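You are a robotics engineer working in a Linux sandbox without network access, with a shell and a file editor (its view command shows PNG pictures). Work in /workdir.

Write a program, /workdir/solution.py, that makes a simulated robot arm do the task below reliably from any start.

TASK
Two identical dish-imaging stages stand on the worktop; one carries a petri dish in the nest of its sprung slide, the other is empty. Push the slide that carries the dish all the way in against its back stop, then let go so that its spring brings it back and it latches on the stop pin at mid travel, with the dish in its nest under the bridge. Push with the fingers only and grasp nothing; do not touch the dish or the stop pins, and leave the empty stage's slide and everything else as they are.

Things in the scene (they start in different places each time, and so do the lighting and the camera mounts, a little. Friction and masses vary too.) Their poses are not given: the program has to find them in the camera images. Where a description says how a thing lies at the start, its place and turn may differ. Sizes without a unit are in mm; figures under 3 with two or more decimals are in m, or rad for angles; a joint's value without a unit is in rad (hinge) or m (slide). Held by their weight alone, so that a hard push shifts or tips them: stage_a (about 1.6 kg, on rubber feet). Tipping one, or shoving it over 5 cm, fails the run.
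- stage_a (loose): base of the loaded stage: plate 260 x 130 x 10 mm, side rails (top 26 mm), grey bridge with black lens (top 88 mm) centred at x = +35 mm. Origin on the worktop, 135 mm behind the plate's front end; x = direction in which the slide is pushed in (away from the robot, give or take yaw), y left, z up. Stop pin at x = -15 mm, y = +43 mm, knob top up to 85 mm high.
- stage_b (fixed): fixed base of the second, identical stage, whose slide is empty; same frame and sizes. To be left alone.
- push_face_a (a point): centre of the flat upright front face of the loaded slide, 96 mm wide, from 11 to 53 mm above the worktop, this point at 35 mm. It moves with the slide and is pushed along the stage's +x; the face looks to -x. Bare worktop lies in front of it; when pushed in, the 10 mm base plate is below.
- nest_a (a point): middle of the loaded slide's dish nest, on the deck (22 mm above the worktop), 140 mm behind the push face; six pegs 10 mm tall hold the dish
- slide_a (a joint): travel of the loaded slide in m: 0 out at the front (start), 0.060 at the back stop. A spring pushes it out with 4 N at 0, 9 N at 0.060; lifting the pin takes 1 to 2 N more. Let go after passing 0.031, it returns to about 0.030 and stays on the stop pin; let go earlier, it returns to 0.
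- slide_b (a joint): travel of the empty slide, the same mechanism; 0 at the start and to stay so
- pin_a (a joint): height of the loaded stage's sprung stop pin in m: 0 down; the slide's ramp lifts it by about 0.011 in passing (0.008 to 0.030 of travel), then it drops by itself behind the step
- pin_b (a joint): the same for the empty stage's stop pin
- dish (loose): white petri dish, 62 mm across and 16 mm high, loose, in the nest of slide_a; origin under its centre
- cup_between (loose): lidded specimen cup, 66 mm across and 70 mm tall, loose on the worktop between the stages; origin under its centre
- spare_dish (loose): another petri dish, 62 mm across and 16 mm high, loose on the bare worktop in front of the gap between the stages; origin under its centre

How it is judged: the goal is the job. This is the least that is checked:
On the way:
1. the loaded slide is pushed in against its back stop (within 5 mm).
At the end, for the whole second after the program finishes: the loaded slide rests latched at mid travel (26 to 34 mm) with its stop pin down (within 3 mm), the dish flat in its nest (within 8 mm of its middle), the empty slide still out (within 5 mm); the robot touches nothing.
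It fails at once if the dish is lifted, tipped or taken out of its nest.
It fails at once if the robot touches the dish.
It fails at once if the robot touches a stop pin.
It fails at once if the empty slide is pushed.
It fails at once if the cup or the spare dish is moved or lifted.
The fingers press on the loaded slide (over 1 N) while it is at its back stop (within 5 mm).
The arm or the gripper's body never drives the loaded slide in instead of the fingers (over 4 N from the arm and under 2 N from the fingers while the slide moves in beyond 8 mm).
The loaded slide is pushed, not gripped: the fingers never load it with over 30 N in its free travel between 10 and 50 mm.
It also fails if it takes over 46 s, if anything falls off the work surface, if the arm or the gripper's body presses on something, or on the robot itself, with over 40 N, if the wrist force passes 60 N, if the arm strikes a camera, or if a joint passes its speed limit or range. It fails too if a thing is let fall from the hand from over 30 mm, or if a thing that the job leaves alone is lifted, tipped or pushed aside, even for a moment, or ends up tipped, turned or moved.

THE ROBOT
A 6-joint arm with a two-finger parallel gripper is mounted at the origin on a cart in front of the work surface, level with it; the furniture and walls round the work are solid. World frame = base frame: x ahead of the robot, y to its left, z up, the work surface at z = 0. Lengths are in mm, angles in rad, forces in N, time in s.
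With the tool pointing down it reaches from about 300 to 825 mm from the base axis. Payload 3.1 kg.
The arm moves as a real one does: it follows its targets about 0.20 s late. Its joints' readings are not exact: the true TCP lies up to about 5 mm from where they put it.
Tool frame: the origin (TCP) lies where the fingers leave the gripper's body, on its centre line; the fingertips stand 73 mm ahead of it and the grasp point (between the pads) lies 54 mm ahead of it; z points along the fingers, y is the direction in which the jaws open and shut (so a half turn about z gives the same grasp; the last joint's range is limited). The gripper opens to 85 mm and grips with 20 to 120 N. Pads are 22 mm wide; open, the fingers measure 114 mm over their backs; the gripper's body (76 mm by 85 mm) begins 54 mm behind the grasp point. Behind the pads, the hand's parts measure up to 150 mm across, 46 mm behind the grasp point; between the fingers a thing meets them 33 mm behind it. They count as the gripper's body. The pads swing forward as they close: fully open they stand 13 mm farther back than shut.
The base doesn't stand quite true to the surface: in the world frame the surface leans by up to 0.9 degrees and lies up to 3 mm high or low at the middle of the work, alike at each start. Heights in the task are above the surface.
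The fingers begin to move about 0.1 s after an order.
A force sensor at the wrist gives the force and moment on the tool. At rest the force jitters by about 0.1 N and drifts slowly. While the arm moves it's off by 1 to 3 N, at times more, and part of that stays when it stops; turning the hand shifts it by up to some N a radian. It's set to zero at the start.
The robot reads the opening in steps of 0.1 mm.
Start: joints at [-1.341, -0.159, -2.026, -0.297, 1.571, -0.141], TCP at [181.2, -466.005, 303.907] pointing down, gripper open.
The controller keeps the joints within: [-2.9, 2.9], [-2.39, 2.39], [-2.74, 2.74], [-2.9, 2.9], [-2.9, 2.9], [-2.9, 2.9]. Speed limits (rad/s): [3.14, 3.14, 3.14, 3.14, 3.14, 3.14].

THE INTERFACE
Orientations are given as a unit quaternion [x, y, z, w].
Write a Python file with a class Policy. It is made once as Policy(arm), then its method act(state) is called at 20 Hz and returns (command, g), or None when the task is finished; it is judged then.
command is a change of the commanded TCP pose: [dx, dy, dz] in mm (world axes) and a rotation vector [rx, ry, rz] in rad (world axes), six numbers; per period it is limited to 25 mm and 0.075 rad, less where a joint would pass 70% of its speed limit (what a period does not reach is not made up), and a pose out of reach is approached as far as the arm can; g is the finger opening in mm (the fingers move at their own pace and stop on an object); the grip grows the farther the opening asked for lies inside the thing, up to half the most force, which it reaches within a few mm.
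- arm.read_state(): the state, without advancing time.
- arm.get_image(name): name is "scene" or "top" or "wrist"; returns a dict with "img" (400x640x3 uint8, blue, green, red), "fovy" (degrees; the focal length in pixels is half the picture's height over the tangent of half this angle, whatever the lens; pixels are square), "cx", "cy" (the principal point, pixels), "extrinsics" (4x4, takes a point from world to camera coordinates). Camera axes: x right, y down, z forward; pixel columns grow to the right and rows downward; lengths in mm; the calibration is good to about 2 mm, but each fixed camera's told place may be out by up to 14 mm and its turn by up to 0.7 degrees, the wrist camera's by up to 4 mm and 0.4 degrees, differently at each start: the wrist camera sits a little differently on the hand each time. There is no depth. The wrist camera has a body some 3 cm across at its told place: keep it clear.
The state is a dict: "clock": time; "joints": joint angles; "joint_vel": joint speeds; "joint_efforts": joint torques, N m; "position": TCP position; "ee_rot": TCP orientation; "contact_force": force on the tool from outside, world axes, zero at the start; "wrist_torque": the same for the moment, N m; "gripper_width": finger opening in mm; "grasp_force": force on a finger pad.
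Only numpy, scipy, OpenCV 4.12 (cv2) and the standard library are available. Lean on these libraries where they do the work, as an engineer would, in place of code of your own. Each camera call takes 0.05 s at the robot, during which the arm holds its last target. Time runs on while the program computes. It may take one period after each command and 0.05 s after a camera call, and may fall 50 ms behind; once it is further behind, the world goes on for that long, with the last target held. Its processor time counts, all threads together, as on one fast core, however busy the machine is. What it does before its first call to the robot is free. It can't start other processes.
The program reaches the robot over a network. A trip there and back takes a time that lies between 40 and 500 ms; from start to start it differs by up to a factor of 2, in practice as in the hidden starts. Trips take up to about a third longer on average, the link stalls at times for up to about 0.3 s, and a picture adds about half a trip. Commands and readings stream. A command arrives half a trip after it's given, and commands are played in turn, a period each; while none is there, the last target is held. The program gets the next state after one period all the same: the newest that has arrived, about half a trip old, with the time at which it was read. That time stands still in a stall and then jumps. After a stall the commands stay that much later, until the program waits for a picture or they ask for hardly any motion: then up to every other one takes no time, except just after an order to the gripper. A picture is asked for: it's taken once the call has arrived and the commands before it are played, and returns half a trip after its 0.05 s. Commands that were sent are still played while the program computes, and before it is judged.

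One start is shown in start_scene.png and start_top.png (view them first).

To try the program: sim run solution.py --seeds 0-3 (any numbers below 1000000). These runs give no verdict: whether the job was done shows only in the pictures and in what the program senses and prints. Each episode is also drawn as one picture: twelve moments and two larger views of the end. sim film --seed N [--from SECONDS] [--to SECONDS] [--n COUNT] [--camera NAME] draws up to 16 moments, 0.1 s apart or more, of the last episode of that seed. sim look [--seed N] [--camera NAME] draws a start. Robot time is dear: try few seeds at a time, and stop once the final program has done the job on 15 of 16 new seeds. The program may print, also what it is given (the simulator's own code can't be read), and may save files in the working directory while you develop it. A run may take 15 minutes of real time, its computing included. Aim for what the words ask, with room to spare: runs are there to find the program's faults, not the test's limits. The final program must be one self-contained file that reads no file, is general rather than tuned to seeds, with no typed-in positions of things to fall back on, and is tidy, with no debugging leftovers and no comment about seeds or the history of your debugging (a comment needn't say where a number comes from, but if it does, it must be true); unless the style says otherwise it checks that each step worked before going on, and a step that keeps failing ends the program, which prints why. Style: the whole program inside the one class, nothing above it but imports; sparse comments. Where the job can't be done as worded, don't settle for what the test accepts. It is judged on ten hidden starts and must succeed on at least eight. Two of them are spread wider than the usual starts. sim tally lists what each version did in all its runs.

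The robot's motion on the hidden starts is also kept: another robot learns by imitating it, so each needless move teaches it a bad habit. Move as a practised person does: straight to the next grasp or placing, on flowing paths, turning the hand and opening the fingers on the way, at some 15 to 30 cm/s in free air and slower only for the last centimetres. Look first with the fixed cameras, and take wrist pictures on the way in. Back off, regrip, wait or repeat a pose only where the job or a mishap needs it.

View /workdir/start_scene.png

View /workdir/start_top.png

```bash
cd /workdir; ls -la; sim --help; sim run --help; sim look --help; sim film --help; nproc; python3 -V
```

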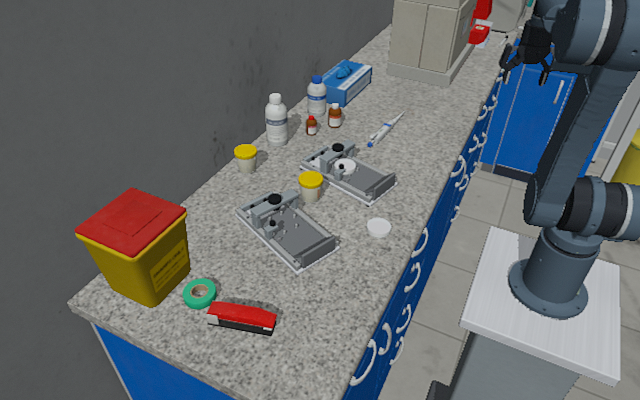

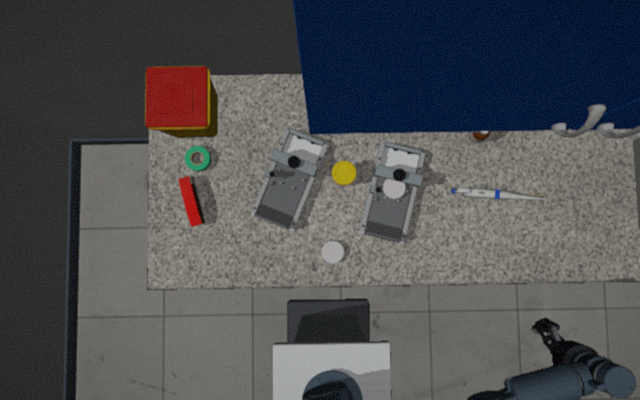

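```text
total 852
drwxr-xr-x  3 agent agent   4096 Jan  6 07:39 .
drwxr-xr-x 23 root  root    4096 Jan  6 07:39 ..
drwxr-xr-x  2 agent agent   4096 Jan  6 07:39 pics
-rw-r--r--  1 agent agent 409097 Jan  1  1970 start_scene.png
-rw-r--r--  1 agent agent 448835 Jan  1  1970 start_top.png
usage: sim [-h] {run,look,film,tally} ...

positional arguments:
  {run,look,film,tally}

options:
  -h, --help            show this help message and exit
usage: sim run [-h] [--seeds SEEDS] [--film] program

positional arguments:
  program

options:
  -h, --help     show this help message and exit
  --seeds SEEDS
  --film
usage: sim look [-h] [--seed SEED] [--camera CAMERA]

options:
  -h, --help       show this help message and exit
  --seed SEED
  --camera CAMERA
usage: sim film [-h] [--seed SEED] [--from START] [--to STOP] [--n N]
                [--camera CAMERA]

options:
  -h, --help       show this help message and exit
  --seed SEED
  --from START
  --to STOP
  --n N
  --camera CAMERA
4
Python 3.13.15
```

```bash
cd /workdir; for s in 1 2 3; do sim look --seed $s; done; sim look --seed 1 --camera wrist; ls -la pics; sim tally
```

```text
picture: /workdir/pics/look_1.png
picture: /workdir/pics/look_2.png
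picture: /workdir/pics/look_3.png
picture: /workdir/pics/look_4.png
total 1572
drwxr-xr-x 2 agent agent   4096 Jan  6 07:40 .
drwxr-xr-x 3 agent agent   4096 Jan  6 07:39 ..
-rw-r--r-- 1 agent agent 403621 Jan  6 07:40 look_1.png
-rw-r--r-- 1 agent agent 413023 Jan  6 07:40 look_2.png
-rw-r--r-- 1 agent agent 409497 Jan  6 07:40 look_3.png
-rw-r--r-- 1 agent agent 370517 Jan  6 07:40 look_4.png
no runs yet
```

```bash
cd /workdir; mkdir -p data; cat > snap.py <<'E'
import numpy as np, pickle, time, os
class Policy:
    def __init__(s, arm):
        s.arm=arm
    def act(s, st):
        d={'st':st}
        for n in ('top','scene','wrist'):
            d[n]=s.arm.get_image(n)
            print(n, s.arm.read_state()['clock'])
        k=len(os.listdir('data'))
        pickle.dump(d,open(f'data/snap_{k}.pkl','wb'))
        print(k, st)
        for n in ('top','scene','wrist'):
            print(n,{a:b for a,b in d[n].items() if a!='img'})
        return None
E
sim run snap.py --seeds 0-0; ls data pics
```

View /workdir/pics/look_4.png

View /workdir/pics/look_2.png

```text
seed 0: ran (1.85 s)
  peaks (forces smoothed over 0.04 s; joint_speed as a share of its limit): {'wrist_N': 1.32, 'joint_speed': 0.01}
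  printed:
    top 0.1417
    scene 0.3167
    wrist 0.5083
    0 {'clock': 0.0, 'joints': array([-1.3444828 , -0.15332641, -2.03274226, -0.28933835,  1.57259505,
           -0.1410187 ]), 'joint_vel': array([ 1.61644529e-03,  2.28881101e-02, -2.60972637e-02,  1.69334485e-02,
           -2.85665572e-04, -9.99408720e-05]), 'joint_efforts': array([ 1.15769982e-01, -1.39433587e+01,  1.82429063e+01, -4.48554748e+00,
           -9.73411699e-04,  1.48558076e-02]), 'position': array([ 179.26879361, -464.01991217,  296.19160962]), 'ee_rot': array([ 0.82431284, -0.56605176, -0.00649302, -0.00718243]), 'contact_force': array([0., 0., 0.]), 'wrist_torque': array([-5.74161962e-05, -8.07864224e-04,  4.88685471e-04]), 'grasp_force': 0.0, 'gripper_width': 85.40999999999998}
    top {'fovy': 44.22004290480275, 'cx': 324.41990249261863, 'cy': 201.88130581796946, 'extrinsics': array([[-3.00137180e-03, -9.99993133e-01,  2.17407883e-03,
             2.49730024e+01],
           [-9.97323170e-01,  2.83450855e-03, -7.30647658e-02,
             5.63556929e+02],
           [ 7.30581016e-02, -2.38755372e-03, -9.97324828e-01,
             1.32845681e+03],
           [ 0.00000000e+00,  0.00000000e+00,  0.00000000e+00,
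             1.00000000e+00]])}
    scene {'fovy': 47.25169301663382, 'cx': 325.91691750392107, 'cy': 197.78454161153013, 'extrinsics': array([[-9.15159478e-01, -4.02888079e-01, -1.28189866e-02,
             4.71449510e+02],
           [-2.46761227e-01,  5.85097130e-01, -7.72509059e-01,
             1.70113204e+02],
           [ 3.18735043e-01, -7.03805758e-01, -6.34874340e-01,
             9.87912872e+02],
           [ 0.00000000e+00,  0.00000000e+00,  0.00000000e+00,
             1.00000000e+00]])}
    wrist {'fovy': 61.52336765984742, 'cx': 319.18630945769615, 'cy': 202.61386785695748, 'extrinsics': array([[-9.33534372e-01, -3.58447685e-01, -5.36958429e-03,
            -1.22831487e+01],
           [-3.39415959e-01,  8.78949740e-01,  3.35028598e-01,
             4.24177043e+02],
           [-1.15370631e-01,  3.14583234e-01, -9.42192659e-01,
             5.37994198e+02],
           [ 0.00000000e+00,  0.00000000e+00,  0.00000000e+00,
             1.00000000e+00]])}
1 run
data:
snap_0.pkl

pics:
look_1.png
look_2.png
look_3.png
look_4.png
```

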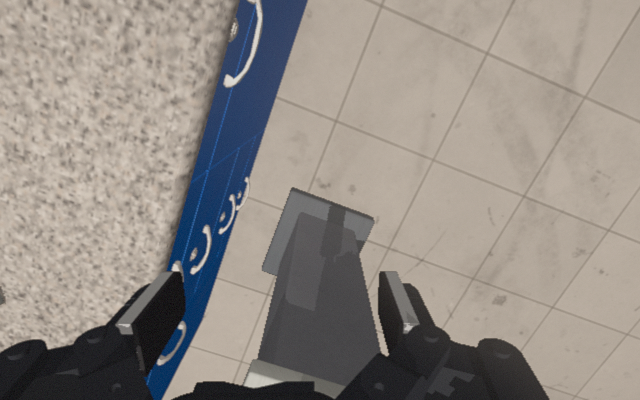

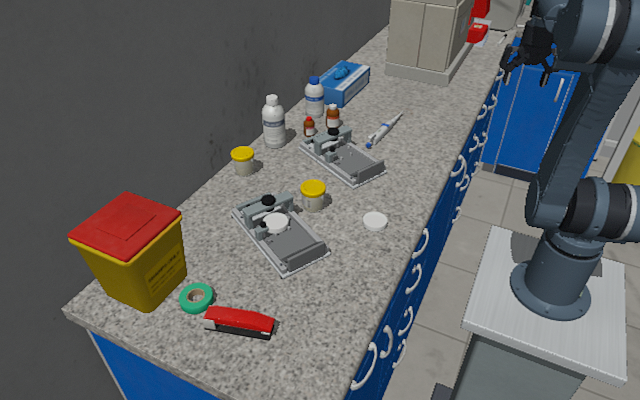

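```bash
cd /workdir; sim run snap.py --seeds 1-11 | grep -E "seed|^    (top|scene|wrist) [0-9]"; cat > rect.py <<'E'
import numpy as np, cv2, pickle, glob
def K(c):
    f=200/np.tan(np.radians(c['fovy'])/2); return np.array([[f,0,c['cx']],[0,f,c['cy']],[0,0,1]])
def P(c): return K(c)@c['extrinsics'][:3]
def rect(c,z,x0=850,y0=400,res=1.,h=600,w=800):
    A=np.array([[0,-res,x0],[-res,0,y0],[0,0,z],[0,0,1]])
    return cv2.warpPerspective(c['img'],P(c)@A,(w,h),flags=cv2.INTER_CUBIC|cv2.WARP_INVERSE_MAP)
if __name__=='__main__':
    ims=[rect(pickle.load(open(f'data/snap_{k}.pkl','rb'))['top'],22,res=1.4,h=430,w=570) for k in range(12)]
    cv2.imwrite('m.png',np.vstack([np.hstack(ims[i:i+3]) for i in range(0,12,3)]))
    d=pickle.load(open('data/snap_0.pkl','rb'))
    cv2.imwrite('z.png',np.vstack([cv2.resize(d['top']['img'][110:270,220:460],None,fx=5,fy=5,interpolation=cv2.INTER_CUBIC),cv2.resize(d['scene']['img'][120:290,190:430],None,fx=5,fy=5,interpolation=cv2.INTER_CUBIC)]))
E
python3 rect.py
```

View /workdir/m.png

View /workdir/z.png

```text
seed 1: ran (1.69 s)
    top 0.1083
    scene 0.2333
    wrist 0.3667
seed 2: ran (1.89 s)
    top 0.15
    scene 0.3417
    wrist 0.5417
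seed 3: ran (1.68 s)
    top 0.1
    scene 0.2333
    wrist 0.3583
seed 4: ran (1.75 s)
    top 0.1167
    scene 0.2667
    wrist 0.4167
seed 5: ran (1.82 s)
    top 0.1333
    scene 0.3083
    wrist 0.4833
seed 6: ran (1.7 s)
    top 0.1083
    scene 0.2417
    wrist 0.375
seed 7: ran (1.69 s)
    top 0.1083
    scene 0.2333
    wrist 0.3667
seed 8: ran (1.77 s)
    top 0.125
    scene 0.2833
    wrist 0.4417
seed 9: ran (1.83 s)
    top 0.1333
    scene 0.3167
    wrist 0.4917
seed 10: ran (1.82 s)
    top 0.1333
    scene 0.3083
    wrist 0.475
seed 11: ran (1.87 s)
    top 0.1417
    scene 0.3333
    wrist 0.5333
```

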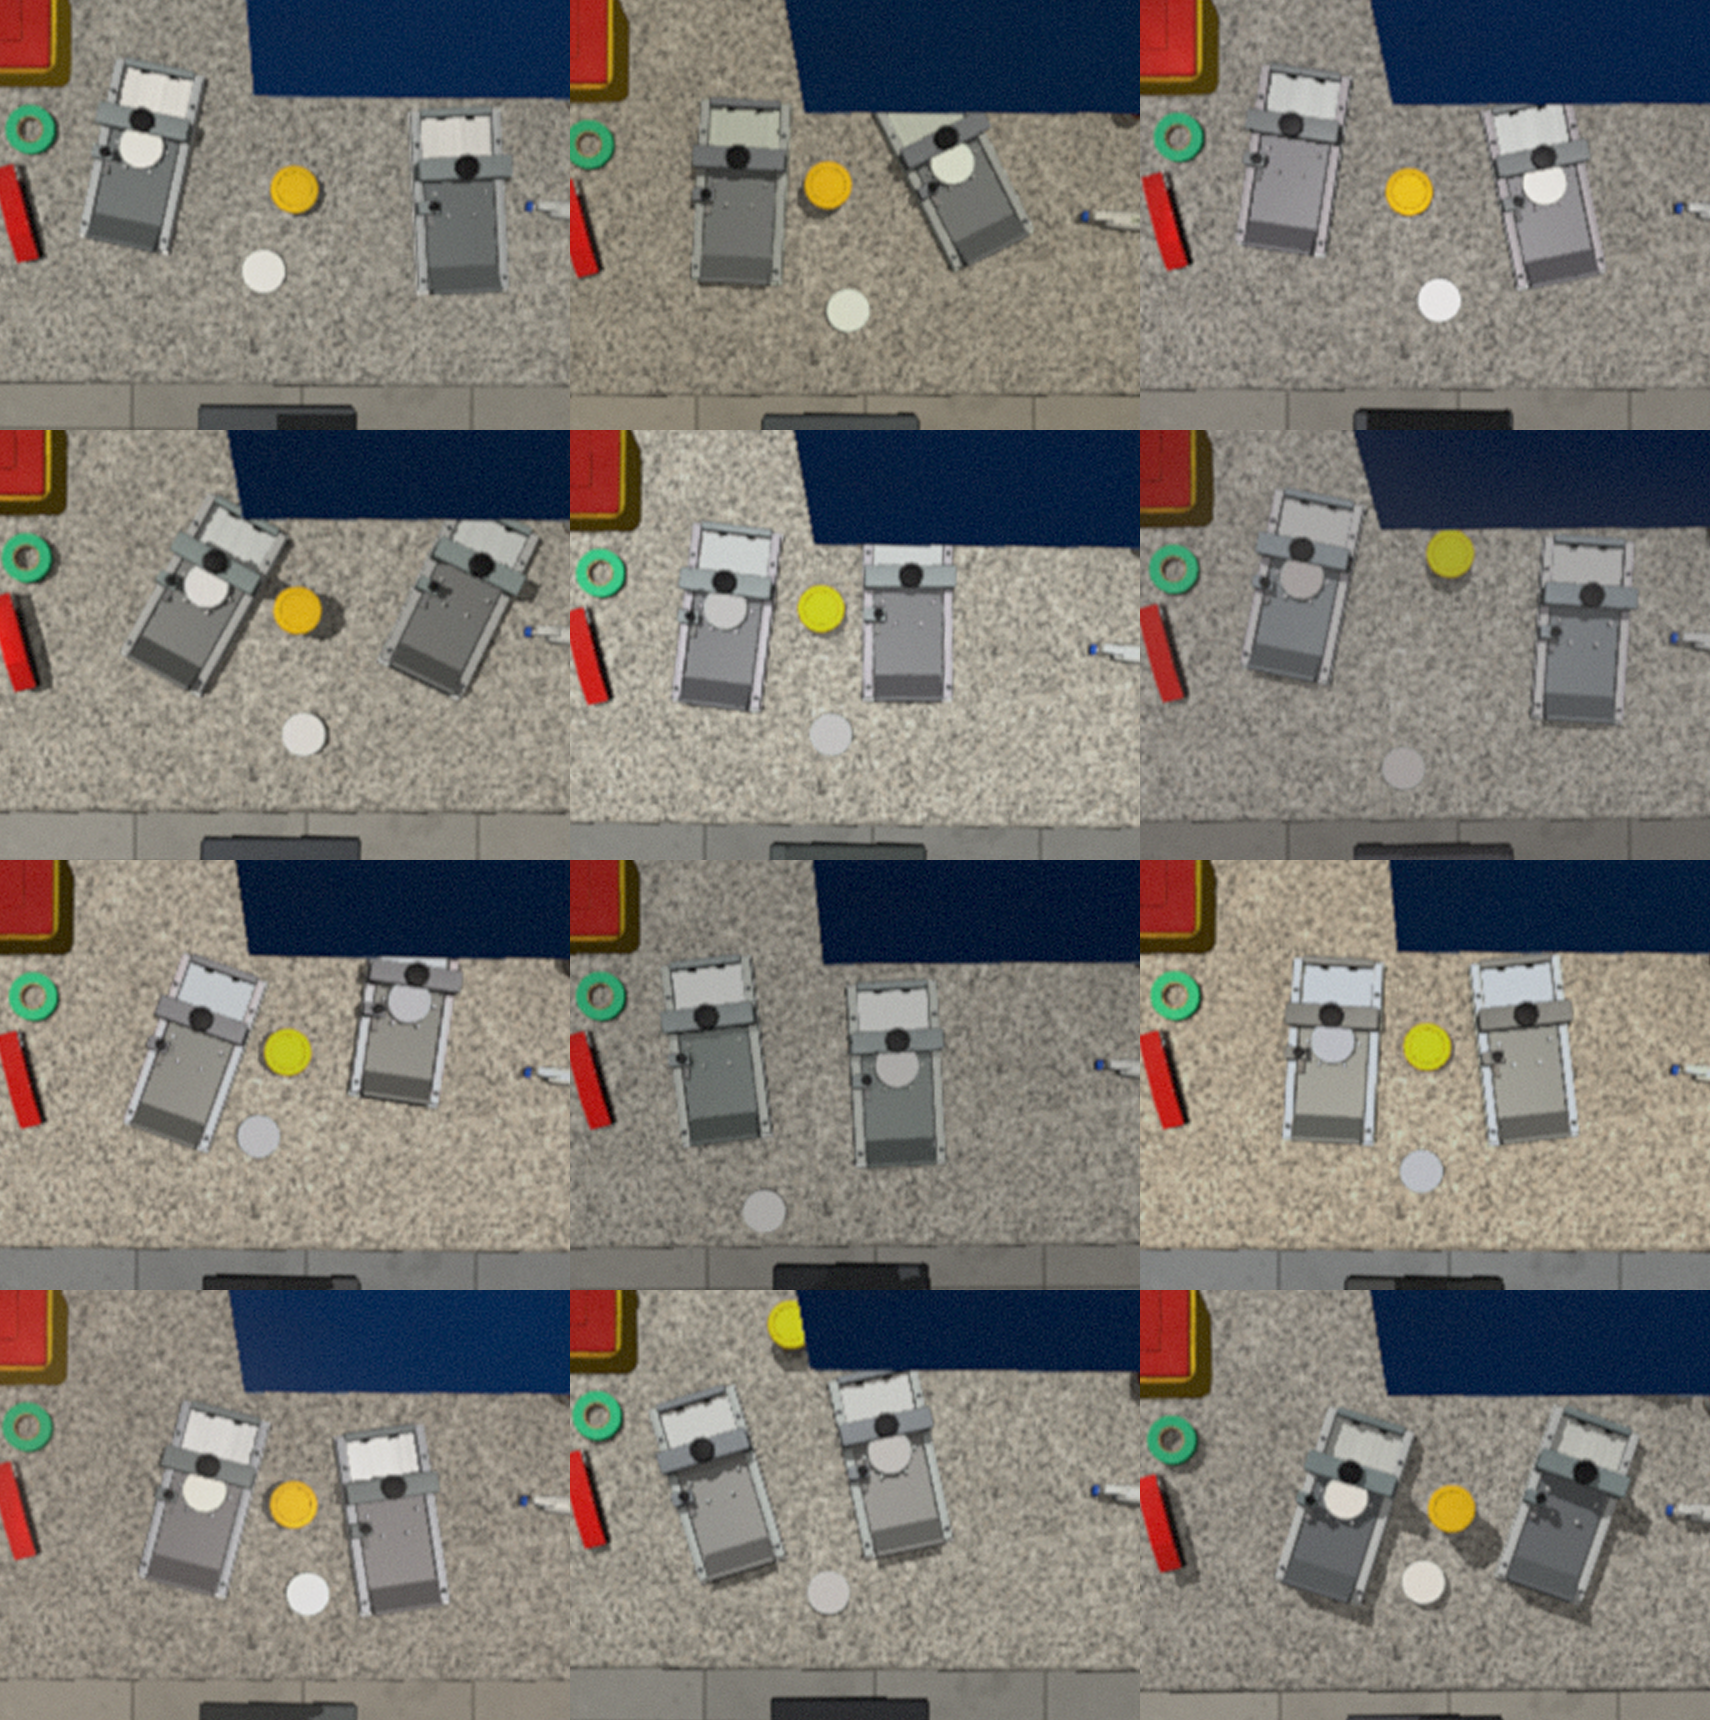

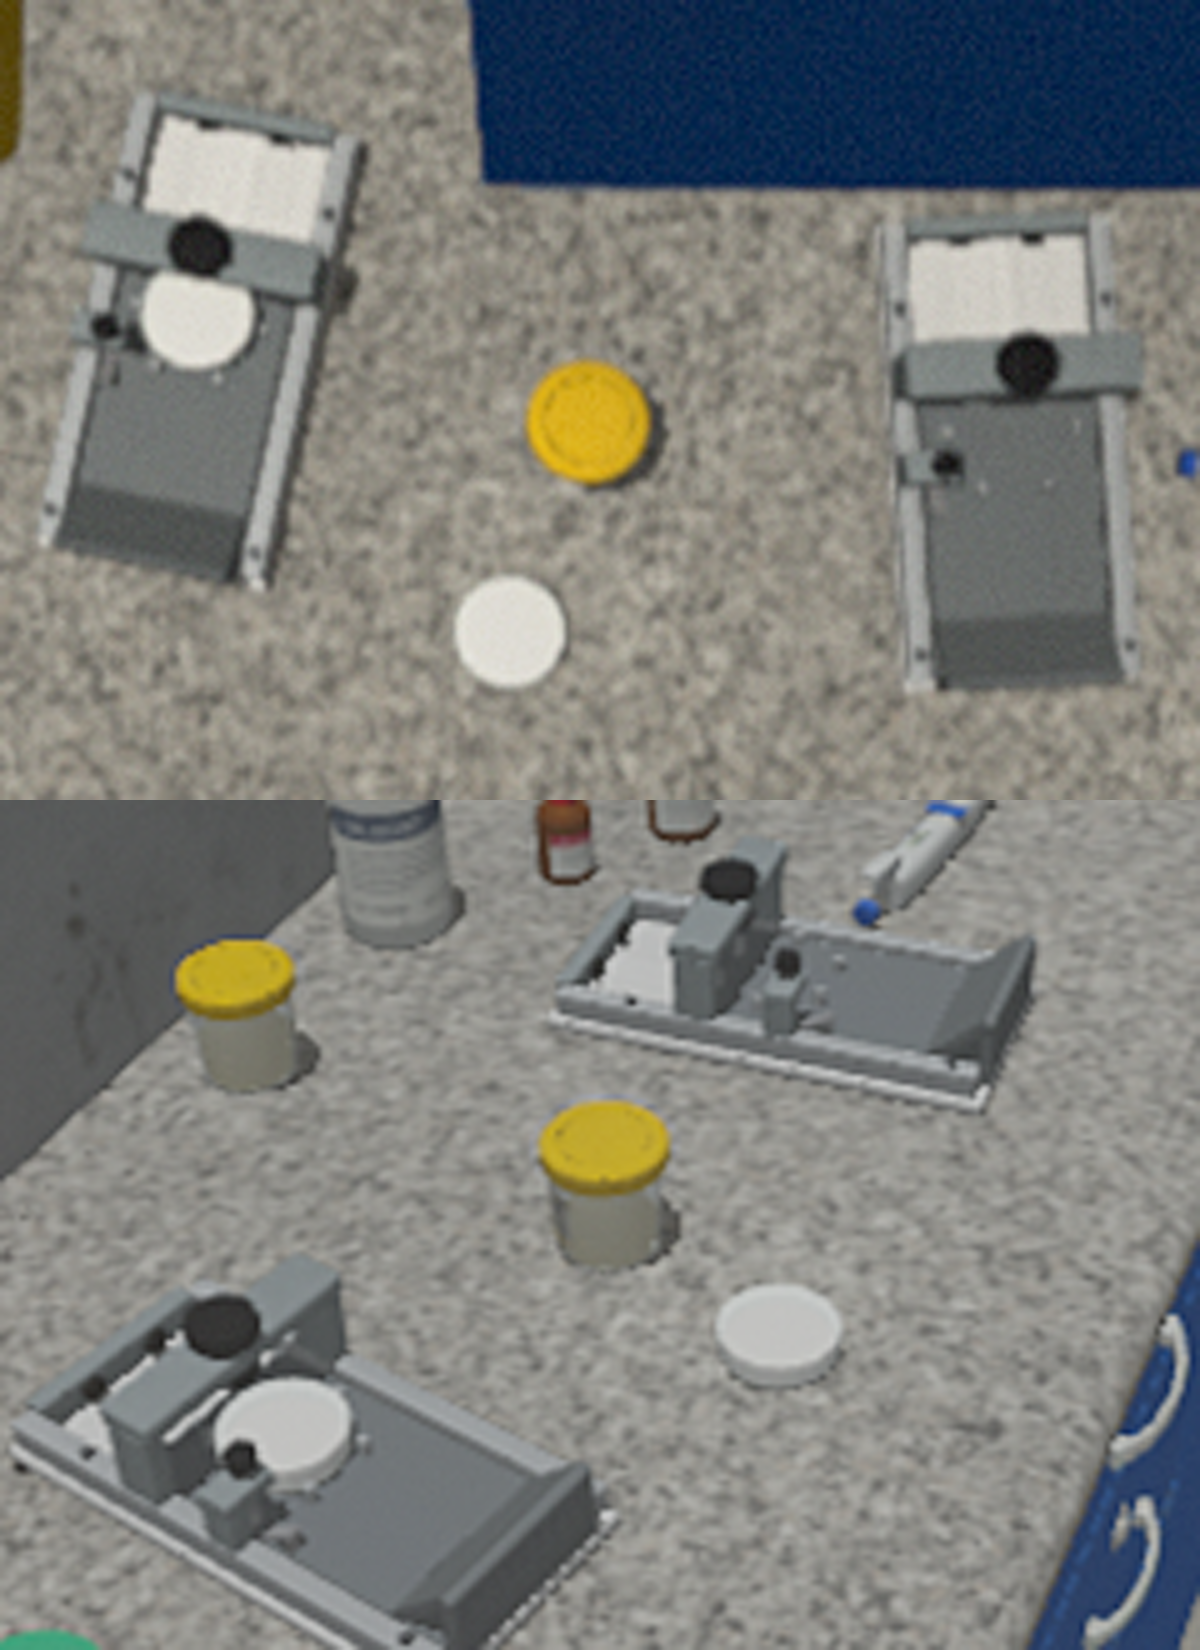

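```bash
cd /workdir; cat > explore.py <<'E'
import numpy as np, pickle
from scipy.spatial.transform import Rotation as R
class Policy:
    def __init__(s, arm):
        s.arm=arm; s.g=None; s.log=[]; s.pics=[]
    def act(s, st):
        s.st=st
        if s.g is None:
            s.p=st['position'].copy(); s.r=R.from_quat(st['ee_rot']); s.g=s.run()
        c=next(s.g,None)
        s.log.append((st,s.p.copy(),s.r.as_quat()))
        if c is None: pickle.dump((s.log,s.pics),open('data/explore.pk','wb'))
        return c
    def move(s,p,r,T):
        p0=s.p.copy(); r0=s.r; w=(r*r0.inv()).as_rotvec(); n=int(T*20)
        for i in range(1,n+1):
            u=i/n; u=u*u*(3-2*u)
            pn=p0+u*(p-p0); rn=R.from_rotvec(u*w)*r0
            c=np.r_[pn-s.p,(rn*s.r.inv()).as_rotvec()]; s.p=pn; s.r=rn
            yield c,0
    def wait(s,n):
        for i in range(n): yield np.zeros(6),0
    def pic(s):
        s.pics.append((s.arm.get_image('wrist'),s.arm.read_state()))
    def run(s):
        c=s.arm.get_image('wrist'); E=c['extrinsics']; cam=-E[:3,:3].T@E[:3,3]
        off=s.r.inv().apply(cam-s.p); print('cam in tool',off, s.r.inv().apply(E[2,:3]))
        sx=np.sign(off[0])
        def rot(yaw,tilt):
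            return R.from_euler('z',yaw,degrees=True)*R.from_euler('y',-tilt,degrees=True)*R.from_matrix(np.diag([sx,-sx,-1]))
        yield from s.wait(10)
        F=np.array([507,225,0.]); ex=np.array([np.cos(-.2),np.sin(-.2),0]); ey=np.array([-ex[1],ex[0],0]); ez=np.array([0,0,1.])
        for i,(a,b,z,yaw,t,T) in enumerate([(-40,-100,280,-11,20,3.5),(-50,0,220,-11,20,1),(40,0,220,-11,15,1),(0,120,210,-40,25,1.2),(-70,0,170,-11,30,1.2)]):
            yield from s.move(F+a*ex+b*ey+z*ez,rot(yaw,t),T)
            s.pic()
            yield from s.wait(10)
            s.pic()
E
sim run explore.py --seeds 0; cat > v.py <<'E'
import pickle,cv2,numpy as np
np.set_printoptions(precision=2,suppress=True,linewidth=200)
log,pics=pickle.load(open('data/explore.pk','rb'))
cv2.imwrite('m.png',np.vstack([np.hstack([pics[i][0]['img'],pics[i+1][0]['img']]) for i in range(0,10,2)]))
for st,p,q in log[:14]+log[14::5]: print(round(st['clock'],3),p,st['position']-p,st['contact_force'],st['joints'],round(st['gripper_width'],1))
E
python3 v.py
```

View /workdir/m.png

```text
seed 0: ran (14.33 s)
  peaks (forces smoothed over 0.04 s; joint_speed as a share of its limit): {'wrist_N': 1.34, 'joint_speed': 0.31}
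  printed:
    cam in tool [ 81.13531854  14.78006695 -69.83548378] [-0.31774966 -0.00100532  0.94817411]
seed 0 drawn, picture: /workdir/pics/film_13_0.png
1 run
0.0 [ 179.27 -464.02  296.19] [0. 0. 0.] [0. 0. 0.] [-1.34 -0.15 -2.03 -0.29  1.57 -0.14] 85.4
0.192 [ 179.27 -464.02  296.19] [-0.23 -0.06 -0.1 ] [-0.49  0.33 -0.35] [-1.34 -0.15 -2.03 -0.29  1.57 -0.14] 85.4
0.242 [ 179.27 -464.02  296.19] [-0.18 -0.04 -0.09] [-0.18  0.13 -0.44] [-1.34 -0.15 -2.03 -0.29  1.57 -0.14] 85.4
0.292 [ 179.27 -464.02  296.19] [-0.3   0.01 -0.46] [-0.19 -0.14 -1.42] [-1.35 -0.15 -2.03 -0.29  1.57 -0.14] 85.4
0.333 [ 179.27 -464.02  296.19] [-0.23 -0.13  0.13] [-0.3  -0.09  0.28] [-1.34 -0.15 -2.03 -0.29  1.57 -0.14] 85.4
0.383 [ 179.27 -464.02  296.19] [-0.29  0.   -0.39] [-0.53  0.1  -0.96] [-1.35 -0.15 -2.03 -0.29  1.57 -0.14] 79.8
0.442 [ 179.27 -464.02  296.19] [-0.28 -0.1  -0.04] [-0.29 -0.13 -0.09] [-1.35 -0.15 -2.03 -0.29  1.57 -0.14] 72.0
0.492 [ 179.27 -464.02  296.19] [-0.29 -0.04 -0.23] [-0.2   0.15 -0.71] [-1.35 -0.15 -2.03 -0.29  1.57 -0.14] 65.1
0.542 [ 179.27 -464.02  296.19] [-0.3  -0.04 -0.29] [-0.38  0.05 -1.2 ] [-1.35 -0.15 -2.03 -0.29  1.57 -0.14] 57.8
0.592 [ 179.27 -464.02  296.19] [-0.27 -0.1  -0.04] [-0.39  0.11 -0.42] [-1.35 -0.15 -2.03 -0.29  1.57 -0.14] 50.3
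0.642 [ 179.43 -463.66  296.18] [-0.48 -0.38 -0.36] [-0.28  0.11 -1.11] [-1.35 -0.15 -2.03 -0.29  1.57 -0.14] 42.6
0.692 [ 179.91 -462.58  296.15] [-0.92 -1.53 -0.01] [-0.38  0.05 -0.27] [-1.35 -0.15 -2.03 -0.29  1.57 -0.14] 34.8
0.742 [ 180.71 -460.81  296.1 ] [-1.74 -3.24 -0.21] [-0.43  0.05 -1.02] [-1.35 -0.15 -2.03 -0.29  1.57 -0.14] 26.9
0.792 [ 181.8  -458.38  296.04] [-2.82 -5.71 -0.02] [-0.3   0.2  -0.77] [-1.35 -0.15 -2.03 -0.29  1.57 -0.14] 18.8
0.842 [ 183.19 -455.29  295.96] [-4.19 -8.79  0.07] [-0.18 -0.01 -0.58] [-1.35 -0.15 -2.03 -0.29  1.57 -0.14] 11.0
1.092 [ 194.15 -430.84  295.29] [-12.67 -30.1    5.61] [-0.54 -0.27 -0.58] [-1.34 -0.17 -2.04 -0.3   1.57 -0.14] 0.0
1.342 [ 210.99 -393.3   294.28] [-18.86 -47.39   8.43] [-0.97  0.06 -1.58] [-1.31 -0.22 -2.09 -0.31  1.58 -0.15] 0.0
1.592 [ 232.53 -345.28  292.98] [-24.86 -61.84   9.57] [-1.27  0.42 -0.54] [-1.26 -0.31 -2.17 -0.32  1.59 -0.16] 0.0
1.842 [ 257.6  -289.4   291.47] [-29.67 -73.04  10.3 ] [-1.18 -0.13 -1.2 ] [-1.19 -0.42 -2.26 -0.32  1.61 -0.16] 0.0
2.092 [ 285.01 -228.28  289.82] [-33.35 -81.23  11.05] [-1.92  0.01 -1.24] [-1.08 -0.55 -2.35 -0.32  1.61 -0.15] 0.0
2.342 [ 313.6  -164.54  288.1 ] [-35.13 -85.55  10.91] [-2.27  0.58 -1.56] [-0.94 -0.67 -2.43 -0.32  1.62 -0.1 ] 0.0
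2.592 [ 342.19 -100.8   286.37] [-34.85 -86.32  11.  ] [-3.89 -0.49 -1.44] [-0.77 -0.76 -2.5  -0.34  1.62 -0.03] 0.0
2.842 [369.6  -39.68 284.72] [-33.88 -84.    11.17] [-4.18 -0.77 -2.14] [-0.56 -0.78 -2.54 -0.41  1.6   0.06] 0.0
3.092 [394.67  16.2  283.21] [-31.35 -77.79  12.44] [-4.04  0.48 -1.66] [-0.36 -0.73 -2.55 -0.52  1.57  0.16] 0.0
3.342 [416.21  64.22 281.91] [-29.54 -64.98   6.75] [-4.63 -2.07 -2.94] [-0.17 -0.62 -2.55 -0.64  1.53  0.24] 0.0
3.592 [433.05 101.76 280.9 ] [-24.63 -50.68   6.87] [-5.48 -1.12 -2.37] [-0.02 -0.49 -2.51 -0.76  1.5   0.29] 0.0
3.842 [444.01 126.21 280.24] [-18.11 -34.07   6.6 ] [-4.9  -1.48 -2.24] [ 0.09 -0.38 -2.47 -0.84  1.47  0.32] 0.0
4.092 [447.93 134.94 280.  ] [ -9.22 -14.49   6.41] [-5.52 -2.18 -2.61] [ 0.16 -0.29 -2.43 -0.89  1.45  0.34] 0.0
4.533 [447.93 134.94 280.  ] [ 1.39 -2.16  7.48] [-5.66 -2.01 -2.85] [ 0.18 -0.24 -2.39 -0.92  1.44  0.35] 0.0
4.775 [447.93 134.94 280.  ] [ 1.86 -2.08  7.65] [-5.84 -2.23 -2.73] [ 0.18 -0.24 -2.39 -0.92  1.43  0.35] 0.0
5.225 [449.5  150.56 270.62] [  0.38 -17.51  17.06] [-5.68 -2.39 -2.69] [ 0.18 -0.24 -2.39 -0.92  1.43  0.35] 0.0
5.475 [452.96 184.94 250.  ] [ -1.75 -42.28  31.85] [-5.78 -2.52 -2.33] [ 0.21 -0.21 -2.39 -0.95  1.43  0.37] 0.0
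5.717 [456.42 219.31 229.38] [ -2.   -49.33  35.61] [-5.38 -3.15 -2.  ] [ 0.27 -0.13 -2.37 -1.01  1.41  0.43] 0.0
5.975 [458.   234.93 220.  ] [  0.04 -29.24  23.41] [-5.27 -2.37 -2.32] [ 0.34 -0.02 -2.34 -1.07  1.38  0.5 ] 0.0
6.417 [458.   234.93 220.  ] [ 1.77 -2.38  8.22] [-5.73 -2.11 -2.78] [ 0.39  0.06 -2.31 -1.11  1.37  0.55] 0.0
6.667 [458.   234.93 220.  ] [ 1.95 -2.03  7.88] [-5.6  -2.19 -2.64] [ 0.4   0.07 -2.31 -1.12  1.37  0.55] 0.0
7.108 [471.78 232.14 220.  ] [-11.81   0.78   7.65] [-5.99 -2.13 -2.67] [ 0.4   0.07 -2.31 -1.12  1.37  0.55] 0.0
7.358 [502.1  225.99 220.  ] [-33.57   6.77   8.86] [-5.95 -1.94 -2.44] [ 0.39  0.08 -2.29 -1.11  1.37  0.54] 0.0
7.608 [532.42 219.85 220.  ] [-37.97   6.9    8.17] [-6.01 -2.01 -2.94] [ 0.35  0.13 -2.22 -1.06  1.4   0.52] 0.0
7.858 [546.2  217.05 220.  ] [-21.22   3.26   8.03] [-5.28 -1.95 -1.77] [ 0.32  0.19 -2.13 -1.01  1.42  0.49] 0.0
8.292 [546.2  217.05 220.  ] [ 2.41 -4.88  7.7 ] [-5.67 -2.07 -2.31] [ 0.29  0.23 -2.06 -0.96  1.44  0.46] 0.0
8.542 [546.2  217.05 220.  ] [ 2.98 -4.86  7.74] [-5.8  -2.17 -2.16] [ 0.29  0.23 -2.05 -0.96  1.44  0.46] 0.0
8.983 [544.48 231.13 218.88] [  3.72 -16.15   8.84] [-5.94 -2.36 -2.03] [ 0.29  0.23 -2.05 -0.96  1.44  0.46] 0.0
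9.225 [540.42 264.28 216.24] [  6.54 -41.12   9.88] [-5.9  -2.41 -2.77] [ 0.31  0.24 -2.05 -0.96  1.42  0.51] 0.0
9.45 [535.7  302.88 213.16] [  8.59 -55.99  11.26] [-5.03 -1.83 -1.98] [ 0.36  0.27 -2.02 -0.96  1.36  0.65] 0.0
9.733 [531.98 333.31 210.74] [  6.57 -46.49  11.16] [-4.36 -1.29 -2.82] [ 0.45  0.31 -1.97 -0.93  1.27  0.88] 0.0
9.983 [530.84 342.61 210.  ] [  3.46 -23.42   9.19] [-4.31 -0.21 -3.4 ] [ 0.52  0.35 -1.91 -0.86  1.19  1.07] 0.0
10.475 [530.84 342.61 210.  ] [0.36 0.12 7.59] [-2.73 -0.78 -3.01] [ 0.57  0.37 -1.85 -0.8   1.14  1.22] 0.0
10.717 [530.37 342.08 209.8 ] [1.09 0.53 7.9 ] [-2.95 -0.63 -2.87] [ 0.57  0.37 -1.85 -0.8   1.14  1.23] 0.0
11.158 [516.4  326.4  203.75] [16.39 14.18 13.95] [-3.1  -0.55 -3.21] [ 0.56  0.37 -1.85 -0.8   1.14  1.23] 0.0
11.408 [490.38 297.22 192.49] [34.15 32.95 18.73] [-2.42 -1.23 -3.72] [ 0.56  0.36 -1.92 -0.88  1.14  1.16] 0.0
11.65 [462.36 265.79 180.37] [41.36 40.21 21.6 ] [-3.07 -1.09 -2.32] [ 0.54  0.33 -2.06 -1.07  1.15  1.01] 0.0
11.908 [442.37 243.36 171.72] [33.34 30.79 17.87] [-3.71 -1.68 -2.79] [ 0.51  0.32 -2.23 -1.32  1.18  0.81] 0.0
12.35 [438.4  238.91 170.  ] [ 6.19  0.64 10.7 ] [-4.81 -1.96 -3.53] [ 0.46  0.33 -2.4  -1.6   1.24  0.59] 0.0
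12.6 [438.4  238.91 170.  ] [ 2.79 -1.64  8.6 ] [-4.81 -1.92 -3.34] [ 0.45  0.33 -2.41 -1.62  1.25  0.57] 0.0
```

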